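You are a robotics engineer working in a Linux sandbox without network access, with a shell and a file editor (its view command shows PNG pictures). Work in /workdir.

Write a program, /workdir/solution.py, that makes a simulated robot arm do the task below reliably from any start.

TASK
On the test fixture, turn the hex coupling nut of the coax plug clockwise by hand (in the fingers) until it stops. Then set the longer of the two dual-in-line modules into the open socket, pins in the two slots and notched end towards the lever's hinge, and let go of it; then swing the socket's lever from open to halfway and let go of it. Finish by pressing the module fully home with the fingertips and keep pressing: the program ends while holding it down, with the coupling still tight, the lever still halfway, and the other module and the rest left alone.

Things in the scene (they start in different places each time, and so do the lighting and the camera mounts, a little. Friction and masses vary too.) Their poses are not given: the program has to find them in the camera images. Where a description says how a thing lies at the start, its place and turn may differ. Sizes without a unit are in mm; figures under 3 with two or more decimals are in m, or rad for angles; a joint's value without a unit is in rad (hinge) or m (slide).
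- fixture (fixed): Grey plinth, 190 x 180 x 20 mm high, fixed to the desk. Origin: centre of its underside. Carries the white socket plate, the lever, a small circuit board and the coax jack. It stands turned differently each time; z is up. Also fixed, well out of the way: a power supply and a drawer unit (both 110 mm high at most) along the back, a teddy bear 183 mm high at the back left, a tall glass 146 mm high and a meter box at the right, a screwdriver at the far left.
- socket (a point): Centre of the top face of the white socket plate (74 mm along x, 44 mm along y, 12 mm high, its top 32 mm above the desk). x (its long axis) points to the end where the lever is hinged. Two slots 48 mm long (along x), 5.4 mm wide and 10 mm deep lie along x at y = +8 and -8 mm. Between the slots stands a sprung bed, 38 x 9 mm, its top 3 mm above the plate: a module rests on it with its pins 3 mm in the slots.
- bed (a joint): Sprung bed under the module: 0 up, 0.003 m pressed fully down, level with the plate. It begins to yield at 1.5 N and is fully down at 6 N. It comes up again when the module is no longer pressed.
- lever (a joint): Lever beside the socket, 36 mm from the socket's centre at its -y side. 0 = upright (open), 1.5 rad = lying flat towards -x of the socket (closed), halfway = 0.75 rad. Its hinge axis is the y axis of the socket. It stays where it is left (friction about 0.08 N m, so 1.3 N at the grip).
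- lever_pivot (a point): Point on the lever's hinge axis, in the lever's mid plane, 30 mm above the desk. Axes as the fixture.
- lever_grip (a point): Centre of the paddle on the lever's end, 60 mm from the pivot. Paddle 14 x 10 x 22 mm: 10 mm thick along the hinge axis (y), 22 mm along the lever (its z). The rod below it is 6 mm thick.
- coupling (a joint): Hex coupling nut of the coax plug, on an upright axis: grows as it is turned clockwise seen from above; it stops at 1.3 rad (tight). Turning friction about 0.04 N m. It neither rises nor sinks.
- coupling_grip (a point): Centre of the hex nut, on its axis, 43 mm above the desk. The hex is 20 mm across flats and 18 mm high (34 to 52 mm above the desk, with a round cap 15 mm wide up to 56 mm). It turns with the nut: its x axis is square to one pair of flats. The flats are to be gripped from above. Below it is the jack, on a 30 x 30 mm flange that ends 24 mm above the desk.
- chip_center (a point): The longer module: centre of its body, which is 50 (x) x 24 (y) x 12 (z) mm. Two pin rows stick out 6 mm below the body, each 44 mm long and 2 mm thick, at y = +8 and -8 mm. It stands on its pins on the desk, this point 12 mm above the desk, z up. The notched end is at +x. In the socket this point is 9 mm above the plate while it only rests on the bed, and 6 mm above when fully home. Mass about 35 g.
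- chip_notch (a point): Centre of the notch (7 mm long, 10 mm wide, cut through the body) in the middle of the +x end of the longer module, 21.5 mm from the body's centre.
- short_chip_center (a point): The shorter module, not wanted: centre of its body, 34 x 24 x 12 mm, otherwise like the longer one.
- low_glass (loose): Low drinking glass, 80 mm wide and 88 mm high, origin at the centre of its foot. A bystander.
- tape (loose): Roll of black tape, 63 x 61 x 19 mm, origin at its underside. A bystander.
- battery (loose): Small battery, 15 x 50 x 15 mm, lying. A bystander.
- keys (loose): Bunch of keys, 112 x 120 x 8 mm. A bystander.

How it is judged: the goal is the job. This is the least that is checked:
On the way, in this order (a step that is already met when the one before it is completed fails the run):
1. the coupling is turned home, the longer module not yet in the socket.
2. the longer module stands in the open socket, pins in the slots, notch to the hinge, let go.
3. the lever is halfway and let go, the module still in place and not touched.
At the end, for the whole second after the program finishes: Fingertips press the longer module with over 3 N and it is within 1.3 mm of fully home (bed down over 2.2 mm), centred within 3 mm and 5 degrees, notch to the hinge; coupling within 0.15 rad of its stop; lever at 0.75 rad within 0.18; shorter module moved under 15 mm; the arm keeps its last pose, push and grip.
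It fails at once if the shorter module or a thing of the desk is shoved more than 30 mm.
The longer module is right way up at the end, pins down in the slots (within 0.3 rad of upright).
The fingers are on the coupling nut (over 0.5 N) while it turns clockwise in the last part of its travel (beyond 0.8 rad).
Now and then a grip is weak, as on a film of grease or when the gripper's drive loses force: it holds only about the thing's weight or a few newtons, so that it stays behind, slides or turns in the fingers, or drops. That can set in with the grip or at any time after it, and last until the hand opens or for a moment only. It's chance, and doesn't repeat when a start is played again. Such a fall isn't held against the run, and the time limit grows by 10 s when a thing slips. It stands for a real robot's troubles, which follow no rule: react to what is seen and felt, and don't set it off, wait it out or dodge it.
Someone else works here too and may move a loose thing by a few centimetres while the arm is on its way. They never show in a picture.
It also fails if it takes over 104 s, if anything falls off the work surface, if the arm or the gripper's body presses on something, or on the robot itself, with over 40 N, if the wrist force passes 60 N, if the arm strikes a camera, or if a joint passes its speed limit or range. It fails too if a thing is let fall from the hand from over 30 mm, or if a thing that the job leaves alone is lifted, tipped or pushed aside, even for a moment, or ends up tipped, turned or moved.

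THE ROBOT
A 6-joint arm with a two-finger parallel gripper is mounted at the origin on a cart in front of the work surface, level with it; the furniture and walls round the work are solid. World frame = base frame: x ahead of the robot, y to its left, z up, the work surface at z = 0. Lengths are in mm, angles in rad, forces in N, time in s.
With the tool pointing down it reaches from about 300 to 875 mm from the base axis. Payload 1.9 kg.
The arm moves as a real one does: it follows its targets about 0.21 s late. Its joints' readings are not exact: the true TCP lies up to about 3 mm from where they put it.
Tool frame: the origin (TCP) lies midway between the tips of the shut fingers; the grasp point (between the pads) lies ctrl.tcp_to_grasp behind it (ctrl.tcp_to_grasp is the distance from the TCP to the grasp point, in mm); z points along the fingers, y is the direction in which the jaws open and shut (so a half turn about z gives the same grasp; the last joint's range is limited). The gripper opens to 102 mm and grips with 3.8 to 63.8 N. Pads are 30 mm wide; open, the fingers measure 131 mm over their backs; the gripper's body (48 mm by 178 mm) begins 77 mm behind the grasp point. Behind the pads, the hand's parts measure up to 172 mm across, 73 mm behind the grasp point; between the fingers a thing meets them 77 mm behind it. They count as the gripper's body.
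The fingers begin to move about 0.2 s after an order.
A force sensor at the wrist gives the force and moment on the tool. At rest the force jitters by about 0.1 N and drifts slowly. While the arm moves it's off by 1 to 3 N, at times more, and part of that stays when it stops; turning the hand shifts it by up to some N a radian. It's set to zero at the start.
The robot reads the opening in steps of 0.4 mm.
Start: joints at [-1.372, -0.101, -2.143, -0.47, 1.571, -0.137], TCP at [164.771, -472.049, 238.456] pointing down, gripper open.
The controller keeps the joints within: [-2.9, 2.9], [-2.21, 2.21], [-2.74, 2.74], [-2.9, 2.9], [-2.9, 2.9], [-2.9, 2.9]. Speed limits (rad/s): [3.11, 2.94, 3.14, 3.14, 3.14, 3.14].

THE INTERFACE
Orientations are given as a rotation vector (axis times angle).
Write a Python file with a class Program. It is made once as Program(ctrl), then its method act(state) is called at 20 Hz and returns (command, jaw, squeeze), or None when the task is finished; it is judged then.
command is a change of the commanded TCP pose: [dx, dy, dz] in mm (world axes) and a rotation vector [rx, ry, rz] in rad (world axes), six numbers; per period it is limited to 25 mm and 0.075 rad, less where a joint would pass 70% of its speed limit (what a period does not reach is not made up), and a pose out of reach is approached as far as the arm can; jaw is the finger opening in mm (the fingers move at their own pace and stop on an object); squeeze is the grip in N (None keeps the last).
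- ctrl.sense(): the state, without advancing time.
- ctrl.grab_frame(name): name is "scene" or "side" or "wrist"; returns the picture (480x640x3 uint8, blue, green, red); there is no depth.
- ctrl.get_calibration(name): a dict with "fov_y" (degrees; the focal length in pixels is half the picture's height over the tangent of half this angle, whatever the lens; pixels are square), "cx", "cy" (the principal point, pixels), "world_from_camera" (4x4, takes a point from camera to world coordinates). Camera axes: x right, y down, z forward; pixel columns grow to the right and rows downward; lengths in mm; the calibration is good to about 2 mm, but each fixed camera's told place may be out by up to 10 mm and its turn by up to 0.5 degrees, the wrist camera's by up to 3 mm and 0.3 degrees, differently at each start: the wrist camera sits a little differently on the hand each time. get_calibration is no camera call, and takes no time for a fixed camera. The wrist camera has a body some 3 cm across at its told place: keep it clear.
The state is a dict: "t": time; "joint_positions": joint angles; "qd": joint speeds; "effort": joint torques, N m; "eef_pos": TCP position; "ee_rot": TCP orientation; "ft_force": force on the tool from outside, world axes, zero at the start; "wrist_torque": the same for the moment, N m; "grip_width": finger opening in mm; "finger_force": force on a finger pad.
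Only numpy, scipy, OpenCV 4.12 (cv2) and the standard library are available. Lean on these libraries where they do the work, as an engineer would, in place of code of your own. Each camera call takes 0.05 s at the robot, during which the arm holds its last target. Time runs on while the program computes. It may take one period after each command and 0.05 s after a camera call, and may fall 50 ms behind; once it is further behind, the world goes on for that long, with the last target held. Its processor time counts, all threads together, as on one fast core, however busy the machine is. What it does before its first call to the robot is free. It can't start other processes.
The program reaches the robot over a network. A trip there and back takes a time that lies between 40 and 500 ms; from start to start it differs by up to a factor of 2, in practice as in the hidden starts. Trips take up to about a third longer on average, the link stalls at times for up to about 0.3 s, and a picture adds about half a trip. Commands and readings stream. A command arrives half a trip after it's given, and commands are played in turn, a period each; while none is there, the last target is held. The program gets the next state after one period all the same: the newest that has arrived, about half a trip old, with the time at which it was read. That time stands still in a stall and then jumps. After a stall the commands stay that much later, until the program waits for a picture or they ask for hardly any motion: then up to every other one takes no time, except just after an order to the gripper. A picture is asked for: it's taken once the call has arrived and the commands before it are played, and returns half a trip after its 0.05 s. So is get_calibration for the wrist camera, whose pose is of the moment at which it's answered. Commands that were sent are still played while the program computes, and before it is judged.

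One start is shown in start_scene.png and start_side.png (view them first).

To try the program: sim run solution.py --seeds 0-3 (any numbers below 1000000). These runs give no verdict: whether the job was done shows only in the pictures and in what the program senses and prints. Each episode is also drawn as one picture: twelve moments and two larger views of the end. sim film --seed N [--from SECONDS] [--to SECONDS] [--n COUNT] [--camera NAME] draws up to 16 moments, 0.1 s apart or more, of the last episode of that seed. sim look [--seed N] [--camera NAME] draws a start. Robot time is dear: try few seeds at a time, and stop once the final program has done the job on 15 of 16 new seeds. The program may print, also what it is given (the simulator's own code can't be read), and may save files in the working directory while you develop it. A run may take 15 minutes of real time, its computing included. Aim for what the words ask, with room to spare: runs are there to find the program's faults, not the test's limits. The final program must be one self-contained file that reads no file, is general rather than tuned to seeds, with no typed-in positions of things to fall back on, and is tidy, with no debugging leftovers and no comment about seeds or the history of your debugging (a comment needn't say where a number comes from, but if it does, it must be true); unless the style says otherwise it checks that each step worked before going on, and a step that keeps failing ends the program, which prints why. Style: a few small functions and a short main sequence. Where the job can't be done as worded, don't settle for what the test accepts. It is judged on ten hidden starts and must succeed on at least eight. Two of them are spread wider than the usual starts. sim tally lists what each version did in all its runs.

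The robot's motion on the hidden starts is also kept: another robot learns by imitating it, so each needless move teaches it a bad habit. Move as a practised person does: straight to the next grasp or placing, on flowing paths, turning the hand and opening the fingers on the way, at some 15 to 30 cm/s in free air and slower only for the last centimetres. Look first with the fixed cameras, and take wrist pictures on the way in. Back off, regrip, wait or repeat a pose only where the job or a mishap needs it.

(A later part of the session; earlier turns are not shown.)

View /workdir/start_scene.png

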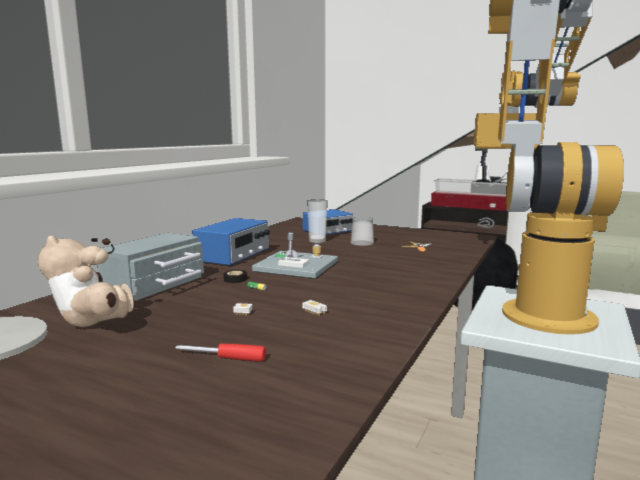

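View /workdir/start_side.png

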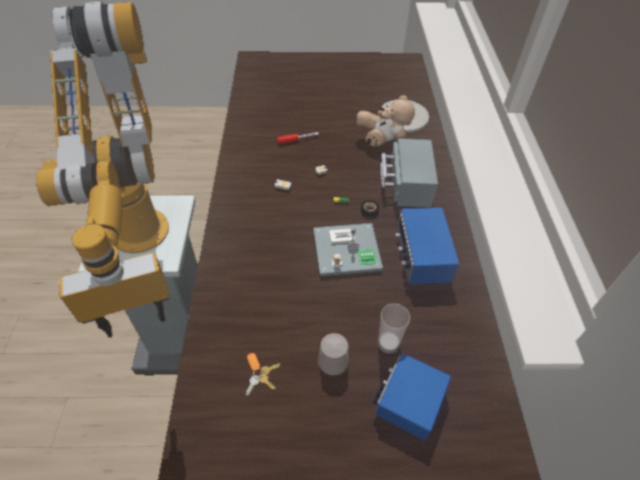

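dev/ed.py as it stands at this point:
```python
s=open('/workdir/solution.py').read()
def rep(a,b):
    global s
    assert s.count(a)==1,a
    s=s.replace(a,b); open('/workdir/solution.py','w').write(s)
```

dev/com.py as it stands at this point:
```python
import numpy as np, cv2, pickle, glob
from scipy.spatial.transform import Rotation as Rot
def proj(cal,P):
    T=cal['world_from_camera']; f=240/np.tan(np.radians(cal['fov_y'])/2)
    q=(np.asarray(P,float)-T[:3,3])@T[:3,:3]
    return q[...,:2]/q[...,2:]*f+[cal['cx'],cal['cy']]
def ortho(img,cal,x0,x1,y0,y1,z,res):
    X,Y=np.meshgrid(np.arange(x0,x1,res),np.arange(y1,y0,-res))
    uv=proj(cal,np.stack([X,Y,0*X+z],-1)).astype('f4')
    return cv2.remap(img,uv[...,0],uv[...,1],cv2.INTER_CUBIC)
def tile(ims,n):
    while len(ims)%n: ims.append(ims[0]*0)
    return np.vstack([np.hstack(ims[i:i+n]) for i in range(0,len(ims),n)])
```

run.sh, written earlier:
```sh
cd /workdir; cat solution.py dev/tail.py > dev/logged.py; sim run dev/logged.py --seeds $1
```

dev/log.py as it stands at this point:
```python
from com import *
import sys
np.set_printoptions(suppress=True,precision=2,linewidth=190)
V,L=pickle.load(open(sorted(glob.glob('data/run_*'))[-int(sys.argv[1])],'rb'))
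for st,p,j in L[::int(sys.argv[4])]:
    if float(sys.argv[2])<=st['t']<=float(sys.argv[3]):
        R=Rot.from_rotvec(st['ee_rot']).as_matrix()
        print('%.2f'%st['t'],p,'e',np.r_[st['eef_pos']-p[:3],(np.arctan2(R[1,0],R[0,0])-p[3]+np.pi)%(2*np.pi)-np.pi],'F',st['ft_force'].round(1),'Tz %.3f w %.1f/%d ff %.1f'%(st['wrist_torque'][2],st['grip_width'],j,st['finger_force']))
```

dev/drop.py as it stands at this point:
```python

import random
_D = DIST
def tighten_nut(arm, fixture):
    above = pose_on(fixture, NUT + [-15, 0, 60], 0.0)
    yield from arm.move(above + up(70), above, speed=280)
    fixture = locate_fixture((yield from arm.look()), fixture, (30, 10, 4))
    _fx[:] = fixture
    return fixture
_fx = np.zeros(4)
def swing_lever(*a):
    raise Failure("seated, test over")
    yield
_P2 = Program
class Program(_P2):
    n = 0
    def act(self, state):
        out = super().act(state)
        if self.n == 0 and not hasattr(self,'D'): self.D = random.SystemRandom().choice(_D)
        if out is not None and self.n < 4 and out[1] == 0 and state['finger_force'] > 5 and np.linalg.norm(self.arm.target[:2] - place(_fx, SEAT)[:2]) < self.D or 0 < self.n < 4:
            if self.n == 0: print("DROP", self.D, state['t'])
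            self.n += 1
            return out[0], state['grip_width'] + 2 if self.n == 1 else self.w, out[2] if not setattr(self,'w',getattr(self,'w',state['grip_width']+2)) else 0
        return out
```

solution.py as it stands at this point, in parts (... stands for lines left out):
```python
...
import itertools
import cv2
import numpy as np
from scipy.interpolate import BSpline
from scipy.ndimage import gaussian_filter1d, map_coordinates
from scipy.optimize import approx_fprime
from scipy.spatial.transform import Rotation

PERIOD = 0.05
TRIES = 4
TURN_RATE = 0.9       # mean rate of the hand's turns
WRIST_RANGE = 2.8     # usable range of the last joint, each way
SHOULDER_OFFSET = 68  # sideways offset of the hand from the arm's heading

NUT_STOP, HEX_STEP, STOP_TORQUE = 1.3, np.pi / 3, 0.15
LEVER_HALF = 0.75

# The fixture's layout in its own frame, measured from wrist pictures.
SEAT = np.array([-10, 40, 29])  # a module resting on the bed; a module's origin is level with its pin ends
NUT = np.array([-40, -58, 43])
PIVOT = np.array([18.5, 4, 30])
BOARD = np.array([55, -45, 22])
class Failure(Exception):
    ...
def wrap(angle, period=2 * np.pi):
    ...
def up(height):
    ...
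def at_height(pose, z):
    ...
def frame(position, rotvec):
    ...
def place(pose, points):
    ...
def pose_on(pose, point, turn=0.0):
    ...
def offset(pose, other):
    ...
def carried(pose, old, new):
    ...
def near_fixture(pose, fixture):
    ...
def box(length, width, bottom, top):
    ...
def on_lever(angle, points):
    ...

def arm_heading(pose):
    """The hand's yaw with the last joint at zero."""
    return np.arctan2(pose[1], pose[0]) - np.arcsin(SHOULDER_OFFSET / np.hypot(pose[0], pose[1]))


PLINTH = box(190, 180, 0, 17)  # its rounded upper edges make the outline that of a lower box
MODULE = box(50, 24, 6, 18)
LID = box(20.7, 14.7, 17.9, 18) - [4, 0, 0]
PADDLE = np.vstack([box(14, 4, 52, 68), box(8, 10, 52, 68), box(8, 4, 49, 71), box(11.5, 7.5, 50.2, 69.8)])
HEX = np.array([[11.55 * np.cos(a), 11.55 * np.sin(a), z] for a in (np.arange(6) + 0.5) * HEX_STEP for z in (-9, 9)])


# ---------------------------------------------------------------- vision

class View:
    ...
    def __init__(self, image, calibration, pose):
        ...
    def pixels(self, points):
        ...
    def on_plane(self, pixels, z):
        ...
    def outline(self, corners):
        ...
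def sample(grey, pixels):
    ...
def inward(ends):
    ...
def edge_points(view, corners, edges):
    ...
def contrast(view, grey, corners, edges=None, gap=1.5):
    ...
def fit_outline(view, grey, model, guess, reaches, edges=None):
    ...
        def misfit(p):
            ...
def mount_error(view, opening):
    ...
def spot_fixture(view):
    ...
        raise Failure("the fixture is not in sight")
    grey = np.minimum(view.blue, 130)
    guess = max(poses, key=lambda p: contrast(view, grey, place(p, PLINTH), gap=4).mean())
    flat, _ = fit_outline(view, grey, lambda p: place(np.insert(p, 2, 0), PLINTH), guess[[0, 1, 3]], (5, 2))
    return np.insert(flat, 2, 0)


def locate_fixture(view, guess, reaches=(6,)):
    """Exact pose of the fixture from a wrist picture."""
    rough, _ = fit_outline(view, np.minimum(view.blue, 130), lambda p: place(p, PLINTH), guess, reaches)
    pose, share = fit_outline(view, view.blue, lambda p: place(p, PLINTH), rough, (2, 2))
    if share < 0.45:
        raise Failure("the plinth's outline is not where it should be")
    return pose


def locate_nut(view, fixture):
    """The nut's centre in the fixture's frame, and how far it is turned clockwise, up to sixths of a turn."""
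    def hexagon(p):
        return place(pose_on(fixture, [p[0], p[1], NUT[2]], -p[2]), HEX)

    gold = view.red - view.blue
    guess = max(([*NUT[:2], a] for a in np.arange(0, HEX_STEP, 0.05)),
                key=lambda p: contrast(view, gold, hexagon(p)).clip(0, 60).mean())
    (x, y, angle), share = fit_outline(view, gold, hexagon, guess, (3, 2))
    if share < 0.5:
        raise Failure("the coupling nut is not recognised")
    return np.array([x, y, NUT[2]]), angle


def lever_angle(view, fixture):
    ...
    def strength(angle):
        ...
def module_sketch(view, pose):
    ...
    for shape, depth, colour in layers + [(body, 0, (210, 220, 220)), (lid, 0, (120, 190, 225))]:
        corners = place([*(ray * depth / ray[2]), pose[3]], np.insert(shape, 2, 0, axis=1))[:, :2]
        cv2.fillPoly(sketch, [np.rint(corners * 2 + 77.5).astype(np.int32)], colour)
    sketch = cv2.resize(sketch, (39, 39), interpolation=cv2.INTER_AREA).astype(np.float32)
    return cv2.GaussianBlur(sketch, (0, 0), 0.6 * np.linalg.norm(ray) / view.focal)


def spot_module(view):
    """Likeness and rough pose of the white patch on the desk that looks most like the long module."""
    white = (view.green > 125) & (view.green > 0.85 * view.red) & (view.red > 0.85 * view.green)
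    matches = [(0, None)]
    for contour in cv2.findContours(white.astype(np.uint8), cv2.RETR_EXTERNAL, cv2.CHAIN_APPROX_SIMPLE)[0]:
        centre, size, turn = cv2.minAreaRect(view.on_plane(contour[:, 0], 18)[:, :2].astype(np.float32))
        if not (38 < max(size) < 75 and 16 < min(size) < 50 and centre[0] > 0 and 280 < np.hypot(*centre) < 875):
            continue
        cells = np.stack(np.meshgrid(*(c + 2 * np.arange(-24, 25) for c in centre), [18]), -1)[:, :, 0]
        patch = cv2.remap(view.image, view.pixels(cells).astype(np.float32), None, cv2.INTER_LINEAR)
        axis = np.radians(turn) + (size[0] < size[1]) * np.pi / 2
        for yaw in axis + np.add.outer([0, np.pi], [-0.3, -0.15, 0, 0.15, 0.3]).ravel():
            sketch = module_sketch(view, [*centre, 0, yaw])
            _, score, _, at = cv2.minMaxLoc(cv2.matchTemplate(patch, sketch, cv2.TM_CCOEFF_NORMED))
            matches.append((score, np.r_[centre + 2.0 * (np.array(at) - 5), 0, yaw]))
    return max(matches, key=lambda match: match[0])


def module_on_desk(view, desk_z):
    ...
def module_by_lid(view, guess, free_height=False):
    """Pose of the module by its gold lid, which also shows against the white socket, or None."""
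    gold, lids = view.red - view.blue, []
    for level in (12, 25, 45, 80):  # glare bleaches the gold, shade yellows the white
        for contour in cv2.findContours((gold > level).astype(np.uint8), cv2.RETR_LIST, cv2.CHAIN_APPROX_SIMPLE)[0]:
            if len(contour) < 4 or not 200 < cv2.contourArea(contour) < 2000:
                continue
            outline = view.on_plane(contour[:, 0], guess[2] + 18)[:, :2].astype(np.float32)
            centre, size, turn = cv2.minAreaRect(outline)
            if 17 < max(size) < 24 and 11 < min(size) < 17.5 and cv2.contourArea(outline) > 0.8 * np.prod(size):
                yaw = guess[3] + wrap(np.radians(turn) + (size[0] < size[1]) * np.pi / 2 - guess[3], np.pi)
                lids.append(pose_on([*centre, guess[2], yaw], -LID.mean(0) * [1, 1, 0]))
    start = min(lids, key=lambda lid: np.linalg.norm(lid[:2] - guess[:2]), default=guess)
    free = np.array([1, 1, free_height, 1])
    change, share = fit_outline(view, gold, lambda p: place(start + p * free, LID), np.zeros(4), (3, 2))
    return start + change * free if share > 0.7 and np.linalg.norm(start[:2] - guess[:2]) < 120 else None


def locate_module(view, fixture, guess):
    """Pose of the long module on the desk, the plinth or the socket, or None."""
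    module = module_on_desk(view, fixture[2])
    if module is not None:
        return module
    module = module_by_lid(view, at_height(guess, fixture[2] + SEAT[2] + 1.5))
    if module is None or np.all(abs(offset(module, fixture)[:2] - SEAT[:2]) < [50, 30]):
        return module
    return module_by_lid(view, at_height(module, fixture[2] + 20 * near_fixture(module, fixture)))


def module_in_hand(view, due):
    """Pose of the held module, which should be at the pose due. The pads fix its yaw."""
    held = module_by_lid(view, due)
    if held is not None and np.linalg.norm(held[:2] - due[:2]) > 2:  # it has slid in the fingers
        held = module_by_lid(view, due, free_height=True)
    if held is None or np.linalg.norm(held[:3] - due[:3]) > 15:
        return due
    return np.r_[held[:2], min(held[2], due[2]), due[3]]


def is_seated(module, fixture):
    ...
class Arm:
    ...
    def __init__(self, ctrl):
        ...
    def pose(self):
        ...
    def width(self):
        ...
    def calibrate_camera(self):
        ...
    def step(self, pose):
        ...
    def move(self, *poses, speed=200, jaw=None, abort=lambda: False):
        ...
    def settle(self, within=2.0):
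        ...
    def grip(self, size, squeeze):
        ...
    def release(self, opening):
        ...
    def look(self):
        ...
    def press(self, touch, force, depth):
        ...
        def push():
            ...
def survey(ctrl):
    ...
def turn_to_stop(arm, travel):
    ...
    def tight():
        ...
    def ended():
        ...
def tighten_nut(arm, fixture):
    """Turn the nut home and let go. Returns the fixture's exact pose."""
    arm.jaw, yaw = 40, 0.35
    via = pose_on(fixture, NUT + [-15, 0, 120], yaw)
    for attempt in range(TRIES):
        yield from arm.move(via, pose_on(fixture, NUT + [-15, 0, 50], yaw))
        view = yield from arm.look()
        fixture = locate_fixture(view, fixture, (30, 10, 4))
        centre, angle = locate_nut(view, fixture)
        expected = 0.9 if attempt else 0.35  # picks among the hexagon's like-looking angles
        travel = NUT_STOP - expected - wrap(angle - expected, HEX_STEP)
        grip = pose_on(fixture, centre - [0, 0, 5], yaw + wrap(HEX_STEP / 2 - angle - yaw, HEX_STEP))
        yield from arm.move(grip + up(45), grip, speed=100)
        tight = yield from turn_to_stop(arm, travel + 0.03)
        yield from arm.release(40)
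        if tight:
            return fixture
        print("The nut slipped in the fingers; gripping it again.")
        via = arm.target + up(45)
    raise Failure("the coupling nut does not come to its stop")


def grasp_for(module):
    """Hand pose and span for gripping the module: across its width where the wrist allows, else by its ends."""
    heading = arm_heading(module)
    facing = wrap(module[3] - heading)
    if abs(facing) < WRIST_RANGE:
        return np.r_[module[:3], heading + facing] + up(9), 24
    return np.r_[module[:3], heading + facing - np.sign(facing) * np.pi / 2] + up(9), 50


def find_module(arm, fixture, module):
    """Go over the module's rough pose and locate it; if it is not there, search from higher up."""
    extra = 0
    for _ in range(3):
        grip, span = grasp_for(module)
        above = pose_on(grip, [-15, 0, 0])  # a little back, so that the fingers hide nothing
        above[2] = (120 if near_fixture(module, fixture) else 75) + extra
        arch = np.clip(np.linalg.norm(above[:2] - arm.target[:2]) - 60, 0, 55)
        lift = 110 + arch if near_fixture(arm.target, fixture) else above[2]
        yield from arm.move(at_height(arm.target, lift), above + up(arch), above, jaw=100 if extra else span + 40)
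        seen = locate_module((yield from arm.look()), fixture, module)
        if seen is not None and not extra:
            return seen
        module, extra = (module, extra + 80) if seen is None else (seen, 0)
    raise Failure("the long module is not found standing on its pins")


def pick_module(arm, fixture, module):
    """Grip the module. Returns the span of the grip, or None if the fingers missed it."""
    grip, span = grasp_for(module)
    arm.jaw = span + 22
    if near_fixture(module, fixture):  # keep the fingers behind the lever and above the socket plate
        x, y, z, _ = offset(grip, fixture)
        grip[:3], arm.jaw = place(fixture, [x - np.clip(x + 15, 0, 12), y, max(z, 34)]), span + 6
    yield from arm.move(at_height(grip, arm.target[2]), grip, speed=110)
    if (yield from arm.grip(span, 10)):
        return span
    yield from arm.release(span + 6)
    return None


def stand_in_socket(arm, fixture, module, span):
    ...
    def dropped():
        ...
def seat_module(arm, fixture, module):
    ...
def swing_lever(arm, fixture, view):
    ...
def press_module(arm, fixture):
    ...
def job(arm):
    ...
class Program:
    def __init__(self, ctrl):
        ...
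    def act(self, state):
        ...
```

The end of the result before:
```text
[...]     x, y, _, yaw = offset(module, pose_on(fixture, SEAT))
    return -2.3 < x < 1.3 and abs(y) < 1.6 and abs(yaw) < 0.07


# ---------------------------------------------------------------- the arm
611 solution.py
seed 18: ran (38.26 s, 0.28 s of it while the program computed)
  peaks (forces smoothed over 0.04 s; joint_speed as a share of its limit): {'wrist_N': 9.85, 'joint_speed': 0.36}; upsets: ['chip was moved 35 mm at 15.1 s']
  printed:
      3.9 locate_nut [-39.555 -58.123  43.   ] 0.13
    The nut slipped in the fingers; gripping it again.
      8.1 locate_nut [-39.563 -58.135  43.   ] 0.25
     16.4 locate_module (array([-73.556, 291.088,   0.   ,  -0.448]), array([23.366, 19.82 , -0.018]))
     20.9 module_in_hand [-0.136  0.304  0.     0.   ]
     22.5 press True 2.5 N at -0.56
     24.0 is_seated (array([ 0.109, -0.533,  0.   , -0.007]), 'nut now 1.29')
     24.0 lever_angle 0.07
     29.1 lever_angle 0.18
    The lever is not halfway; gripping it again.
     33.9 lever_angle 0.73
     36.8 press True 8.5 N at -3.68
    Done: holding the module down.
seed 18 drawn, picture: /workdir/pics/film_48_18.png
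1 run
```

```bash
cd /workdir; cat > dev/e10.py <<'E'
import ed
from ed import rep
rep("MODULE = box(50, 24, 6, 18)\n","")
i=ed.s.index("def grasp_for"); j=ed.s.index("def find_module")
rep(ed.s[i:j],'''def grasps(module, wrist_range):
    """Hand poses and spans within the last joint's range for the module: across its width first, then by its ends."""
    heading = arm_heading(module)
    options = [(wrap(module[3] + turn - heading), span) for turn, span in ((0, 24), (np.pi / 2, 50), (-np.pi / 2, 50))]
    return [(np.r_[module[:3], heading + yaw] + up(9), span) for yaw, span in options if abs(yaw) < wrist_range]


''')
rep('''        grip, span = grasp_for(module)
        above''','''        grip, span = grasps(module, WRIST_RANGE - 0.12)[0]
        above''')
rep('''    grip, span = grasp_for(module)
    arm.jaw''','''    grip, span = min(grasps(module, WRIST_RANGE), key=lambda grasp: abs(grasp[0][3] - arm.target[3]))
    arm.jaw''')
rep("WRIST_RANGE = 2.8     #","WRIST_RANGE = 2.85    #")
rep('"""Hand poses and spans within the last joint\'s range for the module: across its width first, then by its ends."""','"""Hand poses and spans for the module that the wrist can reach: across its width first, then by its ends."""')
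E
python3 dev/e10.py; awk 'length>120' solution.py; cat > dev/t4.py <<'E'
from com import *
import sys; sys.path.insert(0,'/workdir')
from solution import *
np.set_printoptions(suppress=True,precision=2,linewidth=150)
for f in sorted(glob.glob('data/run_*'))[2:]:
    V,L=pickle.load(open(f,'rb')); v=View(*V[3][:3])
    s=''
    for c in cv2.findContours((v.red-v.blue>80).astype('u1'),cv2.RETR_LIST,cv2.CHAIN_APPROX_SIMPLE)[0]:
        if 150<cv2.contourArea(c)<2000:
            o=v.on_plane(c[:,0],16)[:,:2].astype('f4'); ce,si,_=cv2.minAreaRect(o)
            if cv2.contourArea(o)>.8*np.prod(si) and min(si)>10: s+=' %s%s'%(np.sort(si),'' if module_by_lid(v,np.r_[ce,28.5,0]) is None else '*')
    print(s,end=';')
print(max(abs(st['joint_positions'][5]-(arm_heading(st['eef_pos'])-np.arctan2(*Rot.from_rotvec(st['ee_rot']).apply([1,0,0])[[1,0]]))) for st,_,_ in L))
E
python3 dev/t4.py
```

```text
; [14.22 20.56] [14.05 14.65];;; [13.72 20.01];; [14.47 20.67] [13.86 15.03]; [13.63 19.5 ];;; [13.26 19.28];;;;;; [11.33 14.35];;; [14.16 19.79]; [14.69 20.34];;; [13.79 19.99];; [14.66 19.92]; [21.88 45.91];;;;;0.001039782485511967
```

```bash
cd /workdir; cat > dev/e11.py <<'E'
import ed
from ed import rep
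i=ed.s.index("def locate_module"); j=ed.s.index("def module_in_hand")
rep(ed.s[i:j],'''def locate_module(view, fixture, guess):
    """Pose of the long module on the desk, the plinth or the socket, or None."""
    module = module_on_desk(view, fixture[2])
    if module is not None:
        return module
    on_socket, on_plinth = SEAT[2] + 1.5, 20
    for height in (on_socket, on_plinth, 0):
        module = module_by_lid(view, at_height(guess, fixture[2] + height))
        if module is not None:
            over_socket = np.all(abs(offset(module, fixture)[:2] - SEAT[:2]) < [50, 30])
            if height == (on_socket if over_socket else on_plinth * near_fixture(module, fixture)):
                return module
    return None


''')
E
python3 dev/e11.py; cat > dev/t5.py <<'E'
from com import *
import sys; sys.path.insert(0,'/workdir')
import solution as S
np.set_printoptions(suppress=True,precision=2,linewidth=150)
desk=S.module_on_desk
for f in sorted(glob.glob('data/run_*'))[-14:]:
    V,L=pickle.load(open(f,'rb')); W=[S.View(*v[:3]) for v in V]
    fx=S.locate_fixture(W[2],S.spot_fixture(W[1]),(30,10,4))
    for v in W[3:5]:
        m=desk(v,fx[2])
        if m is not None:
            S.module_on_desk=lambda *a:None
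            r=S.locate_module(v,fx,m+[10,10,0,.1]); print(r if r is None else S.offset(r,m))
E
python3 dev/t5.py; sim run solution.py --seeds 100-107
```

```text
None
[ 0.01 -0.08  0.    0.01]
[-0.01  0.05  0.    0.  ]
[-0.06 -0.11  0.   -0.  ]
[0.03 0.04 0.   0.01]
[-0.16  0.13  0.    0.  ]
[-0.18  0.08  0.    0.01]
[-0.13  0.13  0.    0.01]
[0.07 0.12 0.   0.  ]
[-0.02  0.02  0.   -0.  ]
[ 0.04 -0.01  0.    0.  ]
None
[ 0.03 -0.07  0.    0.01]
[-0.    0.01  0.    0.  ]
seed 100: ran (29.94 s, 0.38 s of it while the program computed)
  peaks (forces smoothed over 0.04 s; joint_speed as a share of its limit): {'wrist_N': 10.33, 'joint_speed': 0.39}
  printed:
    Done: holding the module down.
seed 101: ran (29.79 s, 0.51 s of it while the program computed)
  peaks (forces smoothed over 0.04 s; joint_speed as a share of its limit): {'wrist_N': 9.64, 'joint_speed': 0.45}
  printed:
    Done: holding the module down.
seed 102: ran (26.69 s, 0.26 s of it while the program computed)
  peaks (forces smoothed over 0.04 s; joint_speed as a share of its limit): {'wrist_N': 12.12, 'joint_speed': 0.39}; upsets: ['chip was moved 26 mm at 9.0 s']
  printed:
    Done: holding the module down.
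seed 103: ran (5.51 s, 0.28 s of it while the program computed)
  peaks (forces smoothed over 0.04 s; joint_speed as a share of its limit): {'wrist_N': 0.5, 'joint_speed': 0.19}
  printed:
    Stopped: the plinth's outline is not where it should be
seed 104: ran (13.83 s, 0.29 s of it while the program computed)
  peaks (forces smoothed over 0.04 s; joint_speed as a share of its limit): {'wrist_N': 10.25, 'joint_speed': 0.45}
  printed:
    Stopped: the long module is not found standing on its pins
seed 105: ran (29.16 s, 0.15 s of it while the program computed)
  peaks (forces smoothed over 0.04 s; joint_speed as a share of its limit): {'wrist_N': 11.71, 'joint_speed': 0.39}; upsets: ['chip was moved 29 mm at 10.0 s']
  printed:
    Done: holding the module down.
seed 106: ran (30.17 s, 0.12 s of it while the program computed)
  peaks (forces smoothed over 0.04 s; joint_speed as a share of its limit): {'wrist_N': 11.24, 'joint_speed': 0.39}
  printed:
    Done: holding the module down.
seed 107: ran (26.33 s, 0.07 s of it while the program computed)
  peaks (forces smoothed over 0.04 s; joint_speed as a share of its limit): {'wrist_N': 10.02, 'joint_speed': 0.4}
  printed:
    Done: holding the module down.
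seed 100 drawn, picture: /workdir/pics/film_56_100.png
seed 101 drawn, picture: /workdir/pics/film_56_101.png
seed 102 drawn, picture: /workdir/pics/film_56_102.png
seed 103 drawn, picture: /workdir/pics/film_56_103.png
seed 104 drawn, picture: /workdir/pics/film_56_104.png
seed 105 drawn, picture: /workdir/pics/film_56_105.png
seed 106 drawn, picture: /workdir/pics/film_56_106.png
seed 107 drawn, picture: /workdir/pics/film_56_107.png
8 run
```

```bash
cd /workdir; sh dev/run.sh 103; sh dev/run.sh 104; cat > dev/v7.py <<'E'
from com import *
ims=[]
for f in sorted(glob.glob('data/run_*'))[-2:]:
    V,L=pickle.load(open(f,'rb')); ims+=[v[0] for v in V[1:]]
cv2.imwrite('pics/a.png',tile(ims,3))
E
python3 dev/v7.py
```

View /workdir/pics/a.png

```text
seed 103: ran (5.35 s, 0.11 s of it while the program computed)
  peaks (forces smoothed over 0.04 s; joint_speed as a share of its limit): {'wrist_N': 0.5, 'joint_speed': 0.19}
  printed:
    Stopped: the plinth's outline is not where it should be
seed 103 drawn, picture: /workdir/pics/film_57_103.png
1 run
seed 104: ran (13.81 s, 0.26 s of it while the program computed)
  peaks (forces smoothed over 0.04 s; joint_speed as a share of its limit): {'wrist_N': 9.99, 'joint_speed': 0.45}
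  printed:
      3.3 locate_nut [-39.876 -58.049  43.   ] 0.31
      9.7 locate_module None
     10.9 locate_module (array([-24.479, 228.799,   0.   ,  -1.765]), array([ 0.179,  4.338, -0.026]))
     12.3 locate_module None
    Stopped: the long module is not found standing on its pins
seed 104 drawn, picture: /workdir/pics/film_58_104.png
1 run
```

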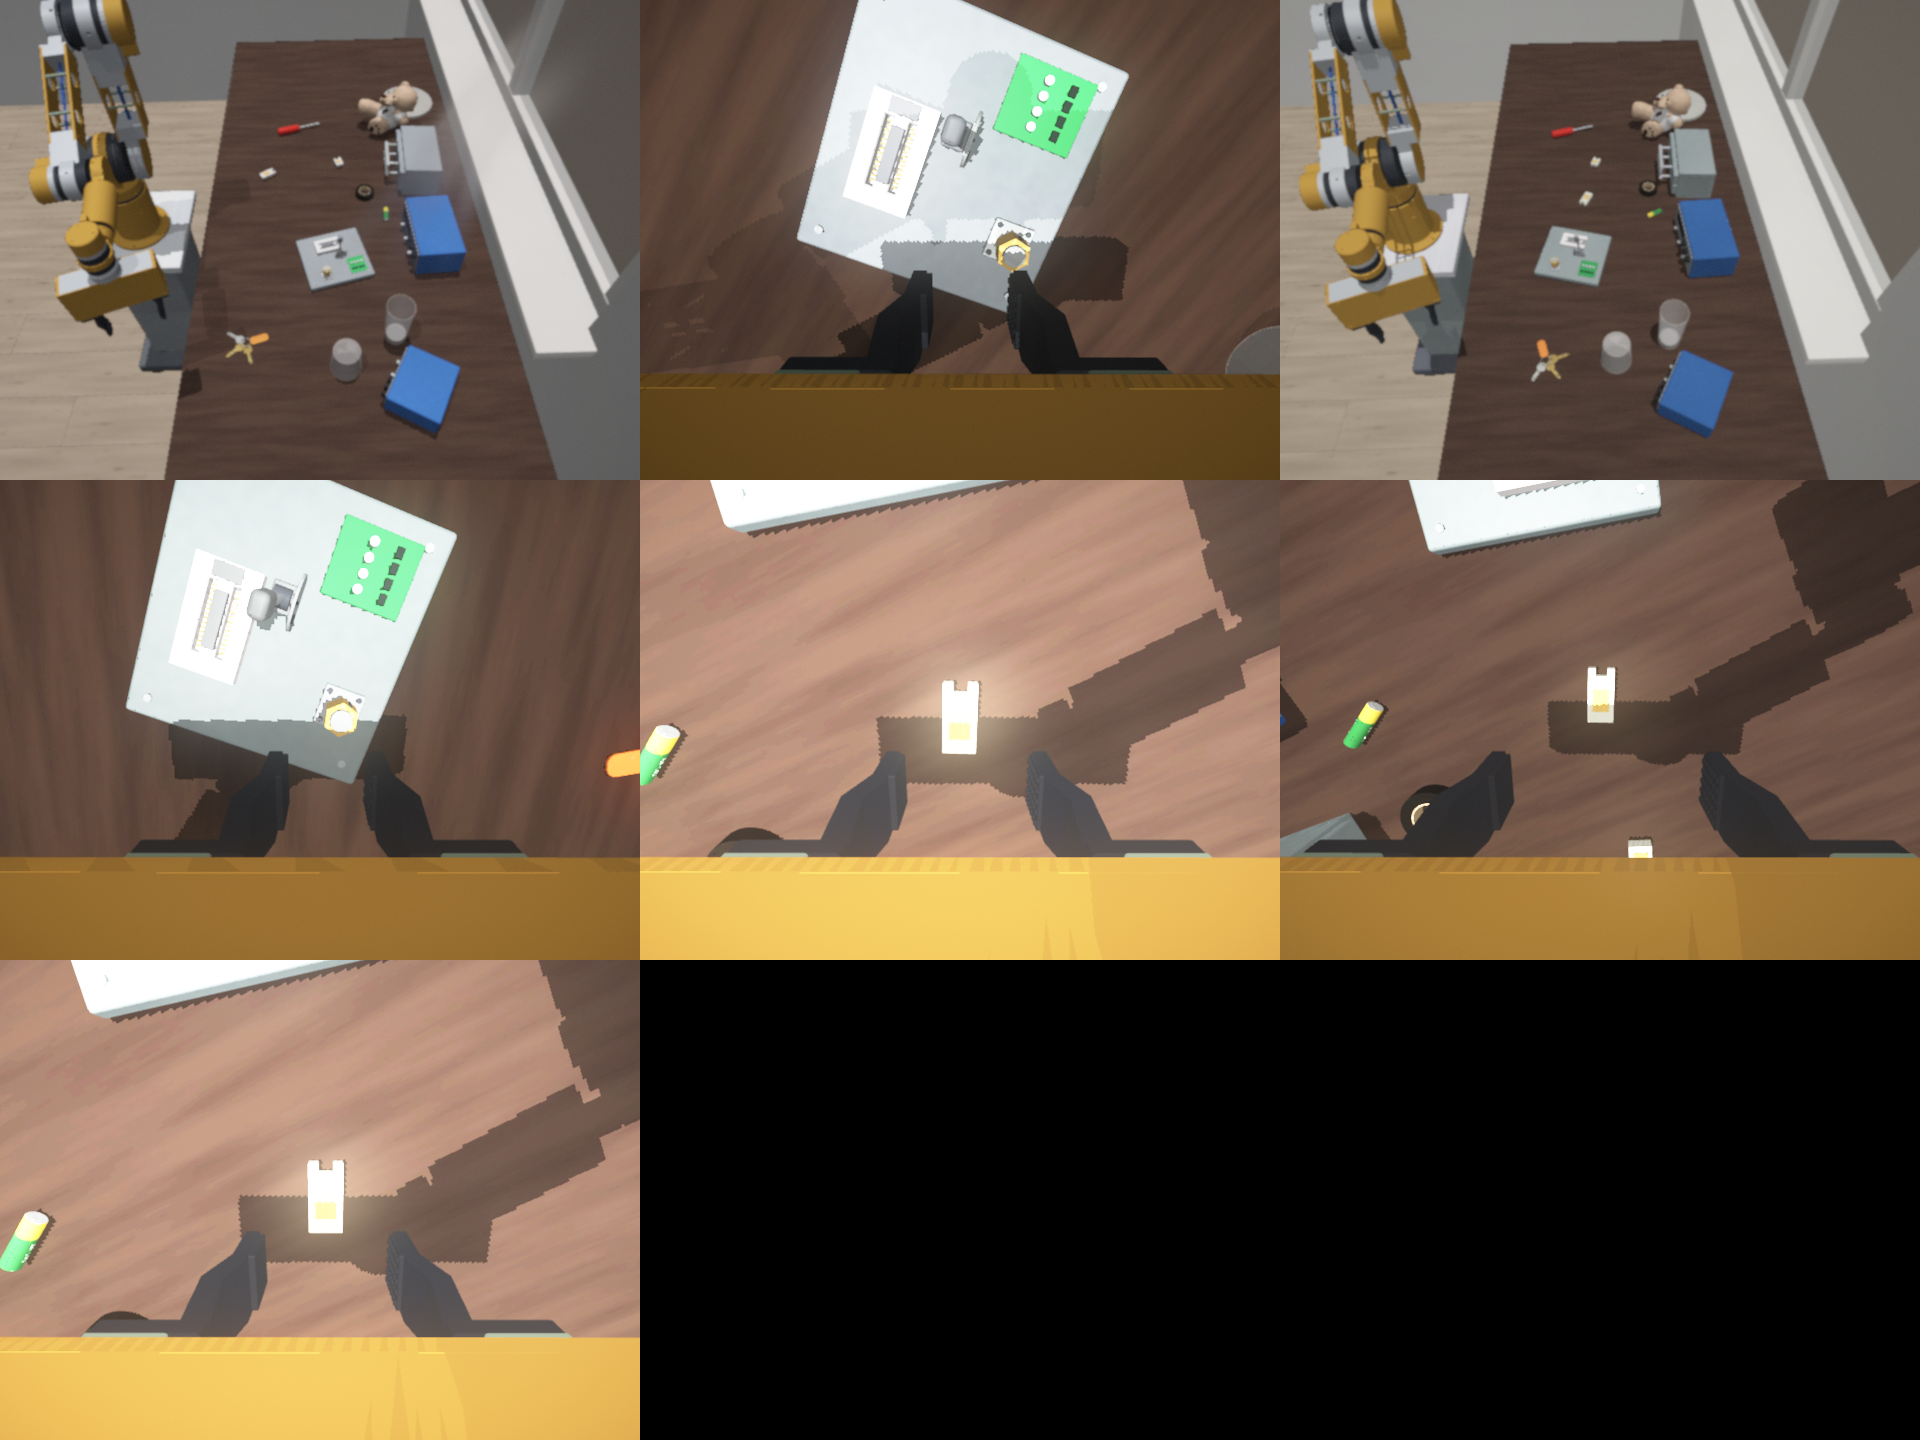

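```bash
cd /workdir; cat > dev/e12.py <<'E'
import ed
from ed import rep
i=ed.s.index("def locate_fixture"); j=ed.s.index("def locate_nut")
rep(ed.s[i:j],'''def locate_fixture(view, guess, doubt=0):
    """Exact pose of the fixture from a wrist picture, given a guess that may be out by doubt."""
    grey, shifts = np.minimum(view.blue, 130), np.arange(-doubt, doubt + 1, 8)
    guess = max((guess + [x, y, 0, 0] for x in shifts for y in shifts),
                key=lambda p: contrast(view, grey, place(p, PLINTH), gap=8).mean())
    rough, _ = fit_outline(view, grey, lambda p: place(p, PLINTH), guess, (14, 6) if doubt else (6,))
    pose, share = fit_outline(view, view.blue, lambda p: place(p, PLINTH), rough, (2, 2))
    if share < 0.45:
        raise Failure("the plinth's outline is not where it should be")
    return pose


''')
rep("locate_fixture(view, fixture, (30, 10, 4))","locate_fixture(view, fixture, doubt=48)")
rep('''    arm.jaw, yaw = 40, 0.35
    via = pose_on(fixture, NUT + [-15, 0, 120], yaw)
    for attempt in range(TRIES):
        yield from arm.move(via, pose_on(fixture, NUT + [-15, 0, 50], yaw))
''','''    yaw = 0.35
    via = pose_on(fixture, NUT + [-10, 0, 130], yaw)
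    for attempt in range(TRIES):
        yield from arm.move(via, pose_on(fixture, NUT + [-10, 0, 72], yaw), jaw=70)
''')
rep('''        yield from arm.move(grip + up(45), grip, speed=100)
''','''        arm.jaw = 40
        yield from arm.move(grip + up(65), grip, speed=120)
''')
rep("via = arm.target + up(45)","via = arm.target + up(70)")
rep('''def spot_module(view):
    """Likeness and rough pose of the white patch on the desk that looks most like the long module."""
    white = (view.green > 125) & (view.green > 0.85 * view.red) & (view.red > 0.85 * view.green)
    matches = [(0, None)]
    for contour in cv2.findContours(white.astype(np.uint8), cv2.RETR_EXTERNAL, cv2.CHAIN_APPROX_SIMPLE)[0]:
        centre, size, turn = cv2.minAreaRect(view.on_plane(contour[:, 0], 18)[:, :2].astype(np.float32))
        if not (38 < max(size) < 75 and 16 < min(size) < 50 and centre[0] > 0 and 280 < np.hypot(*centre) < 875):
            continue
''','''def patches(view, grey, levels, z):
    """Centre, length, width, direction and fullness of the patches brighter than each level, on the plane z."""
    for level in levels:
        for contour in cv2.findContours((grey > level).astype(np.uint8), cv2.RETR_LIST, cv2.CHAIN_APPROX_SIMPLE)[0]:
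            if cv2.contourArea(contour) > 25:
                outline = view.on_plane(contour[:, 0], z)[:, :2].astype(np.float32)
                centre, size, turn = cv2.minAreaRect(outline)
                axis = np.radians(turn) + (size[0] < size[1]) * np.pi / 2
                yield np.array(centre), max(size), min(size), axis, cv2.contourArea(outline) / np.prod(size)


def spot_module(view):
    """Likeness and rough pose of the white patch on the desk that looks most like the long module."""
    white = view.green * (view.green > 0.85 * view.red) * (view.red > 0.85 * view.green)
    matches = [(0, None)]
    for centre, length, width, axis, fullness in patches(view, white, (110, 160, 205, 240), 18):
        in_reach = centre[0] > 0 and 280 < np.hypot(*centre) < 875
        if not (in_reach and 38 < length < 75 and 16 < width < 50 and fullness > 0.6):
            continue
''')
rep('''        axis = np.radians(turn) + (size[0] < size[1]) * np.pi / 2
        for yaw''','''        for yaw''')
i=ed.s.index("    for level in (12, 25"); j=ed.s.index("    start = min(lids")
rep(ed.s[i:j],'''    for centre, length, width, axis, fullness in patches(view, gold, (12, 25, 45, 80), guess[2] + 18):
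        if 17 < length < 24 and 11 < width < 17.5 and fullness > 0.8:
            yaw = guess[3] + wrap(axis - guess[3], np.pi)
            lids.append(pose_on([*centre, guess[2], yaw], -LID.mean(0) * [1, 1, 0]))
''')
E
python3 dev/e12.py; sed -i 's/fixture, (30, 10, 4))/fixture, 48)/' dev/drop.py; cat > dev/t6.py <<'E'
from com import *
import sys,time; sys.path.insert(0,'/workdir')
import solution as S
np.set_printoptions(suppress=True,precision=2,linewidth=190)
fo=S.fit_outline; Q=[]
def f2(*a,**k):
    r=fo(*a,**k); Q.append(round(float(r[1]),2)); return r
S.fit_outline=f2
for f in sorted(glob.glob('data/run_*'))[2:]:
    V,L=pickle.load(open(f,'rb')); W=[S.View(*v[:3]) for v in V]
    t=time.process_time(); g=S.spot_fixture(W[1]); l,m0=S.spot_module(W[1]); t1=time.process_time()-t
    t=time.process_time(); fx=S.locate_fixture(W[2],g,48); t2=time.process_time()-t; q=Q[-1]
    ok=sum(abs(S.locate_fixture(W[2],fx+[*d,0,.03*np.sign(d[0])],48)-fx).max()<.3 for d in ((44,-37),(-41,45),(20,28)))
    s='err %s q %.2f ok %d side %.2f t %.2f %.2f'%(S.offset(g,fx)[[0,1,3]],q,ok,l,t1,t2)
    for v in W[3:5]:
        t=time.process_time(); l,_=S.spot_module(v); t=time.process_time()-t; m=S.module_on_desk(v,fx[2])
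        if m is not None: s+=' | wrist %.2f q %.2f dyaw %.2f t %.2f'%(l,Q[-1],S.wrap(m[3]-m0[3]),t); break
    for v,vv in zip(W[4:],V[4:]):
        st=[l[0] for l in L if l[0]['t']<=vv[3]][-1]
        if abs(st['grip_width']-30)<1:
            t=time.process_time();gg=S.pose_on(S.locate_fixture(v,fx),S.SEAT); q=Q[-1]; m=S.module_by_lid(v,gg); s+=' | lid %s q %.2f t %.2f'%(m if m is None else S.offset(m,gg)[:2],q,time.process_time()-t); break
    print(s)
E
python3 dev/t6.py
```

```text
err [-3.36  4.64  0.01] q 0.84 ok 3 side 0.99 t 0.42 0.04 | wrist 0.83 q 0.94 dyaw -0.05 t 0.25 | lid [ 0.18 -0.45] q 0.87 t 0.02
err [ 6.05 -5.99  0.  ] q 0.88 ok 3 side 0.99 t 0.39 0.05 | wrist 0.90 q 0.94 dyaw -0.02 t 0.17 | lid [-0.07 -0.49] q 0.88 t 0.05
err [11.17 -1.07  0.01] q 0.89 ok 3 side 0.98 t 0.26 0.05 | wrist 0.79 q 0.94 dyaw -0.04 t 0.44 | lid [-0.44 -0.18] q 0.86 t 0.02
err [ 8.34 18.85  0.02] q 0.89 ok 3 side 0.99 t 0.41 0.04 | wrist 0.86 q 0.94 dyaw -0.07 t 0.25 | lid [ 0.22 -0.16] q 0.88 t 0.02
err [13.83 14.41  0.01] q 0.86 ok 3 side 0.99 t 0.34 0.05 | wrist 0.92 q 0.94 dyaw -0.01 t 0.27 | lid [ 0.15 -0.56] q 0.87 t 0.03
err [-0.3  11.8   0.01] q 0.80 ok 3 side 0.99 t 0.36 0.07 | wrist 0.94 q 0.93 dyaw -0.00 t 0.17 | lid [ 0.31 -0.29] q 0.86 t 0.04
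err [-2.35 12.71  0.01] q 0.80 ok 3 side 0.98 t 0.23 0.04 | wrist 0.90 q 0.94 dyaw 0.05 t 0.10 | lid [ 0.24 -0.43] q 0.87 t 0.02
err [-0.72  2.08  0.01] q 0.81 ok 3 side 0.98 t 0.32 0.05 | wrist 0.88 q 0.94 dyaw 0.01 t 0.34 | lid [-0.06 -0.59] q 0.86 t 0.02
err [ 1.99 -7.85  0.01] q 0.81 ok 3 side 0.99 t 0.41 0.05 | wrist 0.87 q 0.93 dyaw -0.03 t 0.49 | lid [-0.26  0.14] q 0.87 t 0.06
err [-3.31 12.79  0.02] q 0.79 ok 3 side 0.99 t 0.33 0.05 | wrist 0.90 q 0.94 dyaw -0.01 t 0.23 | lid [-0.02 -0.66] q 0.86 t 0.02
err [2.33 9.25 0.02] q 0.96 ok 3 side 0.99 t 0.41 0.05 | wrist 0.95 q 0.94 dyaw -0.00 t 0.27 | lid [ 0.66 -0.72] q 0.88 t 0.04
err [-4.56 20.02  0.01] q 0.96 ok 3 side 0.98 t 0.33 0.05 | wrist 0.84 q 0.94 dyaw -0.04 t 0.26 | lid None q 0.87 t 0.05
err [-6.46  5.1   0.02] q 0.96 ok 3 side 0.99 t 0.30 0.07 | wrist 0.84 q 0.93 dyaw -0.06 t 0.57 | lid None q 0.86 t 0.02
err [-3.95  7.46  0.01] q 0.96 ok 3 side 0.99 t 0.33 0.05 | wrist 0.63 q 0.73 dyaw 0.02 t 0.28 | lid None q 0.86 t 0.02
err [ 0.25 -3.53  0.02] q 0.95 ok 3 side 1.00 t 0.49 0.05 | wrist 0.85 q 0.94 dyaw 0.01 t 0.30 | lid None q 0.86 t 0.03
err [0.12 5.65 0.01] q 0.95 ok 3 side 0.99 t 0.50 0.08 | wrist 0.84 q 0.94 dyaw -0.03 t 0.27 | lid None q 0.88 t 0.05
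err [-2.65 -4.77  0.01] q 0.95 ok 3 side 0.98 t 0.44 0.04 | wrist 0.92 q 0.93 dyaw -0.02 t 0.28 | lid [0.4  0.99] q 0.86 t 0.03
err [ 9.83 -1.03  0.02] q 0.93 ok 3 side 0.99 t 0.27 0.05 | wrist 0.89 q 0.93 dyaw -0.06 t 0.50 | lid [ 5.41 -1.09] q 0.87 t 0.03
err [5.78 5.8  0.02] q 0.94 ok 3 side 0.99 t 0.39 0.05 | wrist 0.82 q 0.95 dyaw -0.01 t 0.57 | lid [-0.29  7.41] q 0.88 t 0.06
err [-3.58 17.06  0.01] q 0.96 ok 3 side 0.99 t 0.55 0.09 | wrist 0.89 q 0.94 dyaw -0.02 t 0.67 | lid [-1.04  7.4 ] q 0.87 t 0.07
err [-2.57 10.91  0.01] q 0.81 ok 3 side 0.99 t 0.46 0.07 | wrist 0.92 q 0.92 dyaw -0.01 t 0.17 | lid [ 0.13 -0.55] q 0.87 t 0.02
err [-4.35 -2.18  0.  ] q 0.79 ok 3 side 0.99 t 0.36 0.07 | wrist 0.77 q 0.93 dyaw -0.06 t 0.24 | lid [-0.02 -0.37] q 0.87 t 0.02
err [-6.89 -1.04  0.01] q 0.79 ok 3 side 0.99 t 0.33 0.05 | wrist 0.91 q 0.93 dyaw 0.02 t 0.30 | lid [ 0.59 -0.5 ] q 0.86 t 0.06
err [  8.27 -11.16   0.01] q 0.83 ok 3 side 0.99 t 0.48 0.08 | wrist 0.92 q 0.85 dyaw -0.06 t 0.31 | lid [-0.34 -0.14] q 0.86 t 0.04
err [ 5.33 12.77 -0.  ] q 0.83 ok 3 side 0.99 t 0.38 0.07 | wrist 0.90 q 0.93 dyaw -0.04 t 0.32 | lid [ 0.02 -0.49] q 0.87 t 0.04
err [ 3.93 -8.46  0.02] q 0.81 ok 3 side 0.99 t 0.33 0.06 | wrist 0.81 q 0.96 dyaw 0.06 t 0.35 | lid [ 0.09 -0.35] q 0.87 t 0.06
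err [-3.64 17.11  0.01] q 0.80 ok 3 side 0.99 t 0.50 0.07 | wrist 0.89 q 0.94 dyaw -0.02 t 0.46 | lid [-0.26 -0.61] q 0.86 t 0.06
err [1.94 2.98 0.02] q 0.84 ok 3 side 0.99 t 0.33 0.06 | wrist 0.89 q 0.94 dyaw -0.01 t 0.26 | lid [-0.28 -0.54] q 0.87 t 0.05
err [ 9.82 -1.05  0.02] q 0.93 ok 3 side 0.99 t 0.32 0.05 | wrist 0.89 q 0.93 dyaw -0.06 t 0.45 | lid [5.7  0.45] q 0.88 t 0.04
err [5.86 5.8  0.02] q 0.94 ok 3 side 0.99 t 0.45 0.06 | wrist 0.82 q 0.94 dyaw -0.01 t 0.51 | lid [-2.86 11.12] q 0.88 t 0.03
err [-3.64 17.09  0.01] q 0.80 ok 3 side 0.99 t 0.45 0.08 | wrist 0.89 q 0.94 dyaw -0.02 t 0.64 | lid [ 0.08 -0.53] q 0.87 t 0.07
err [-3.65 25.12  0.01] q 0.82 ok 3 side 0.99 t 0.46 0.06
err [-6.78  2.96  0.  ] q 0.80 ok 3 side 0.99 t 0.48 0.08 | wrist 0.82 q 0.93 dyaw 0.01 t 0.19
```

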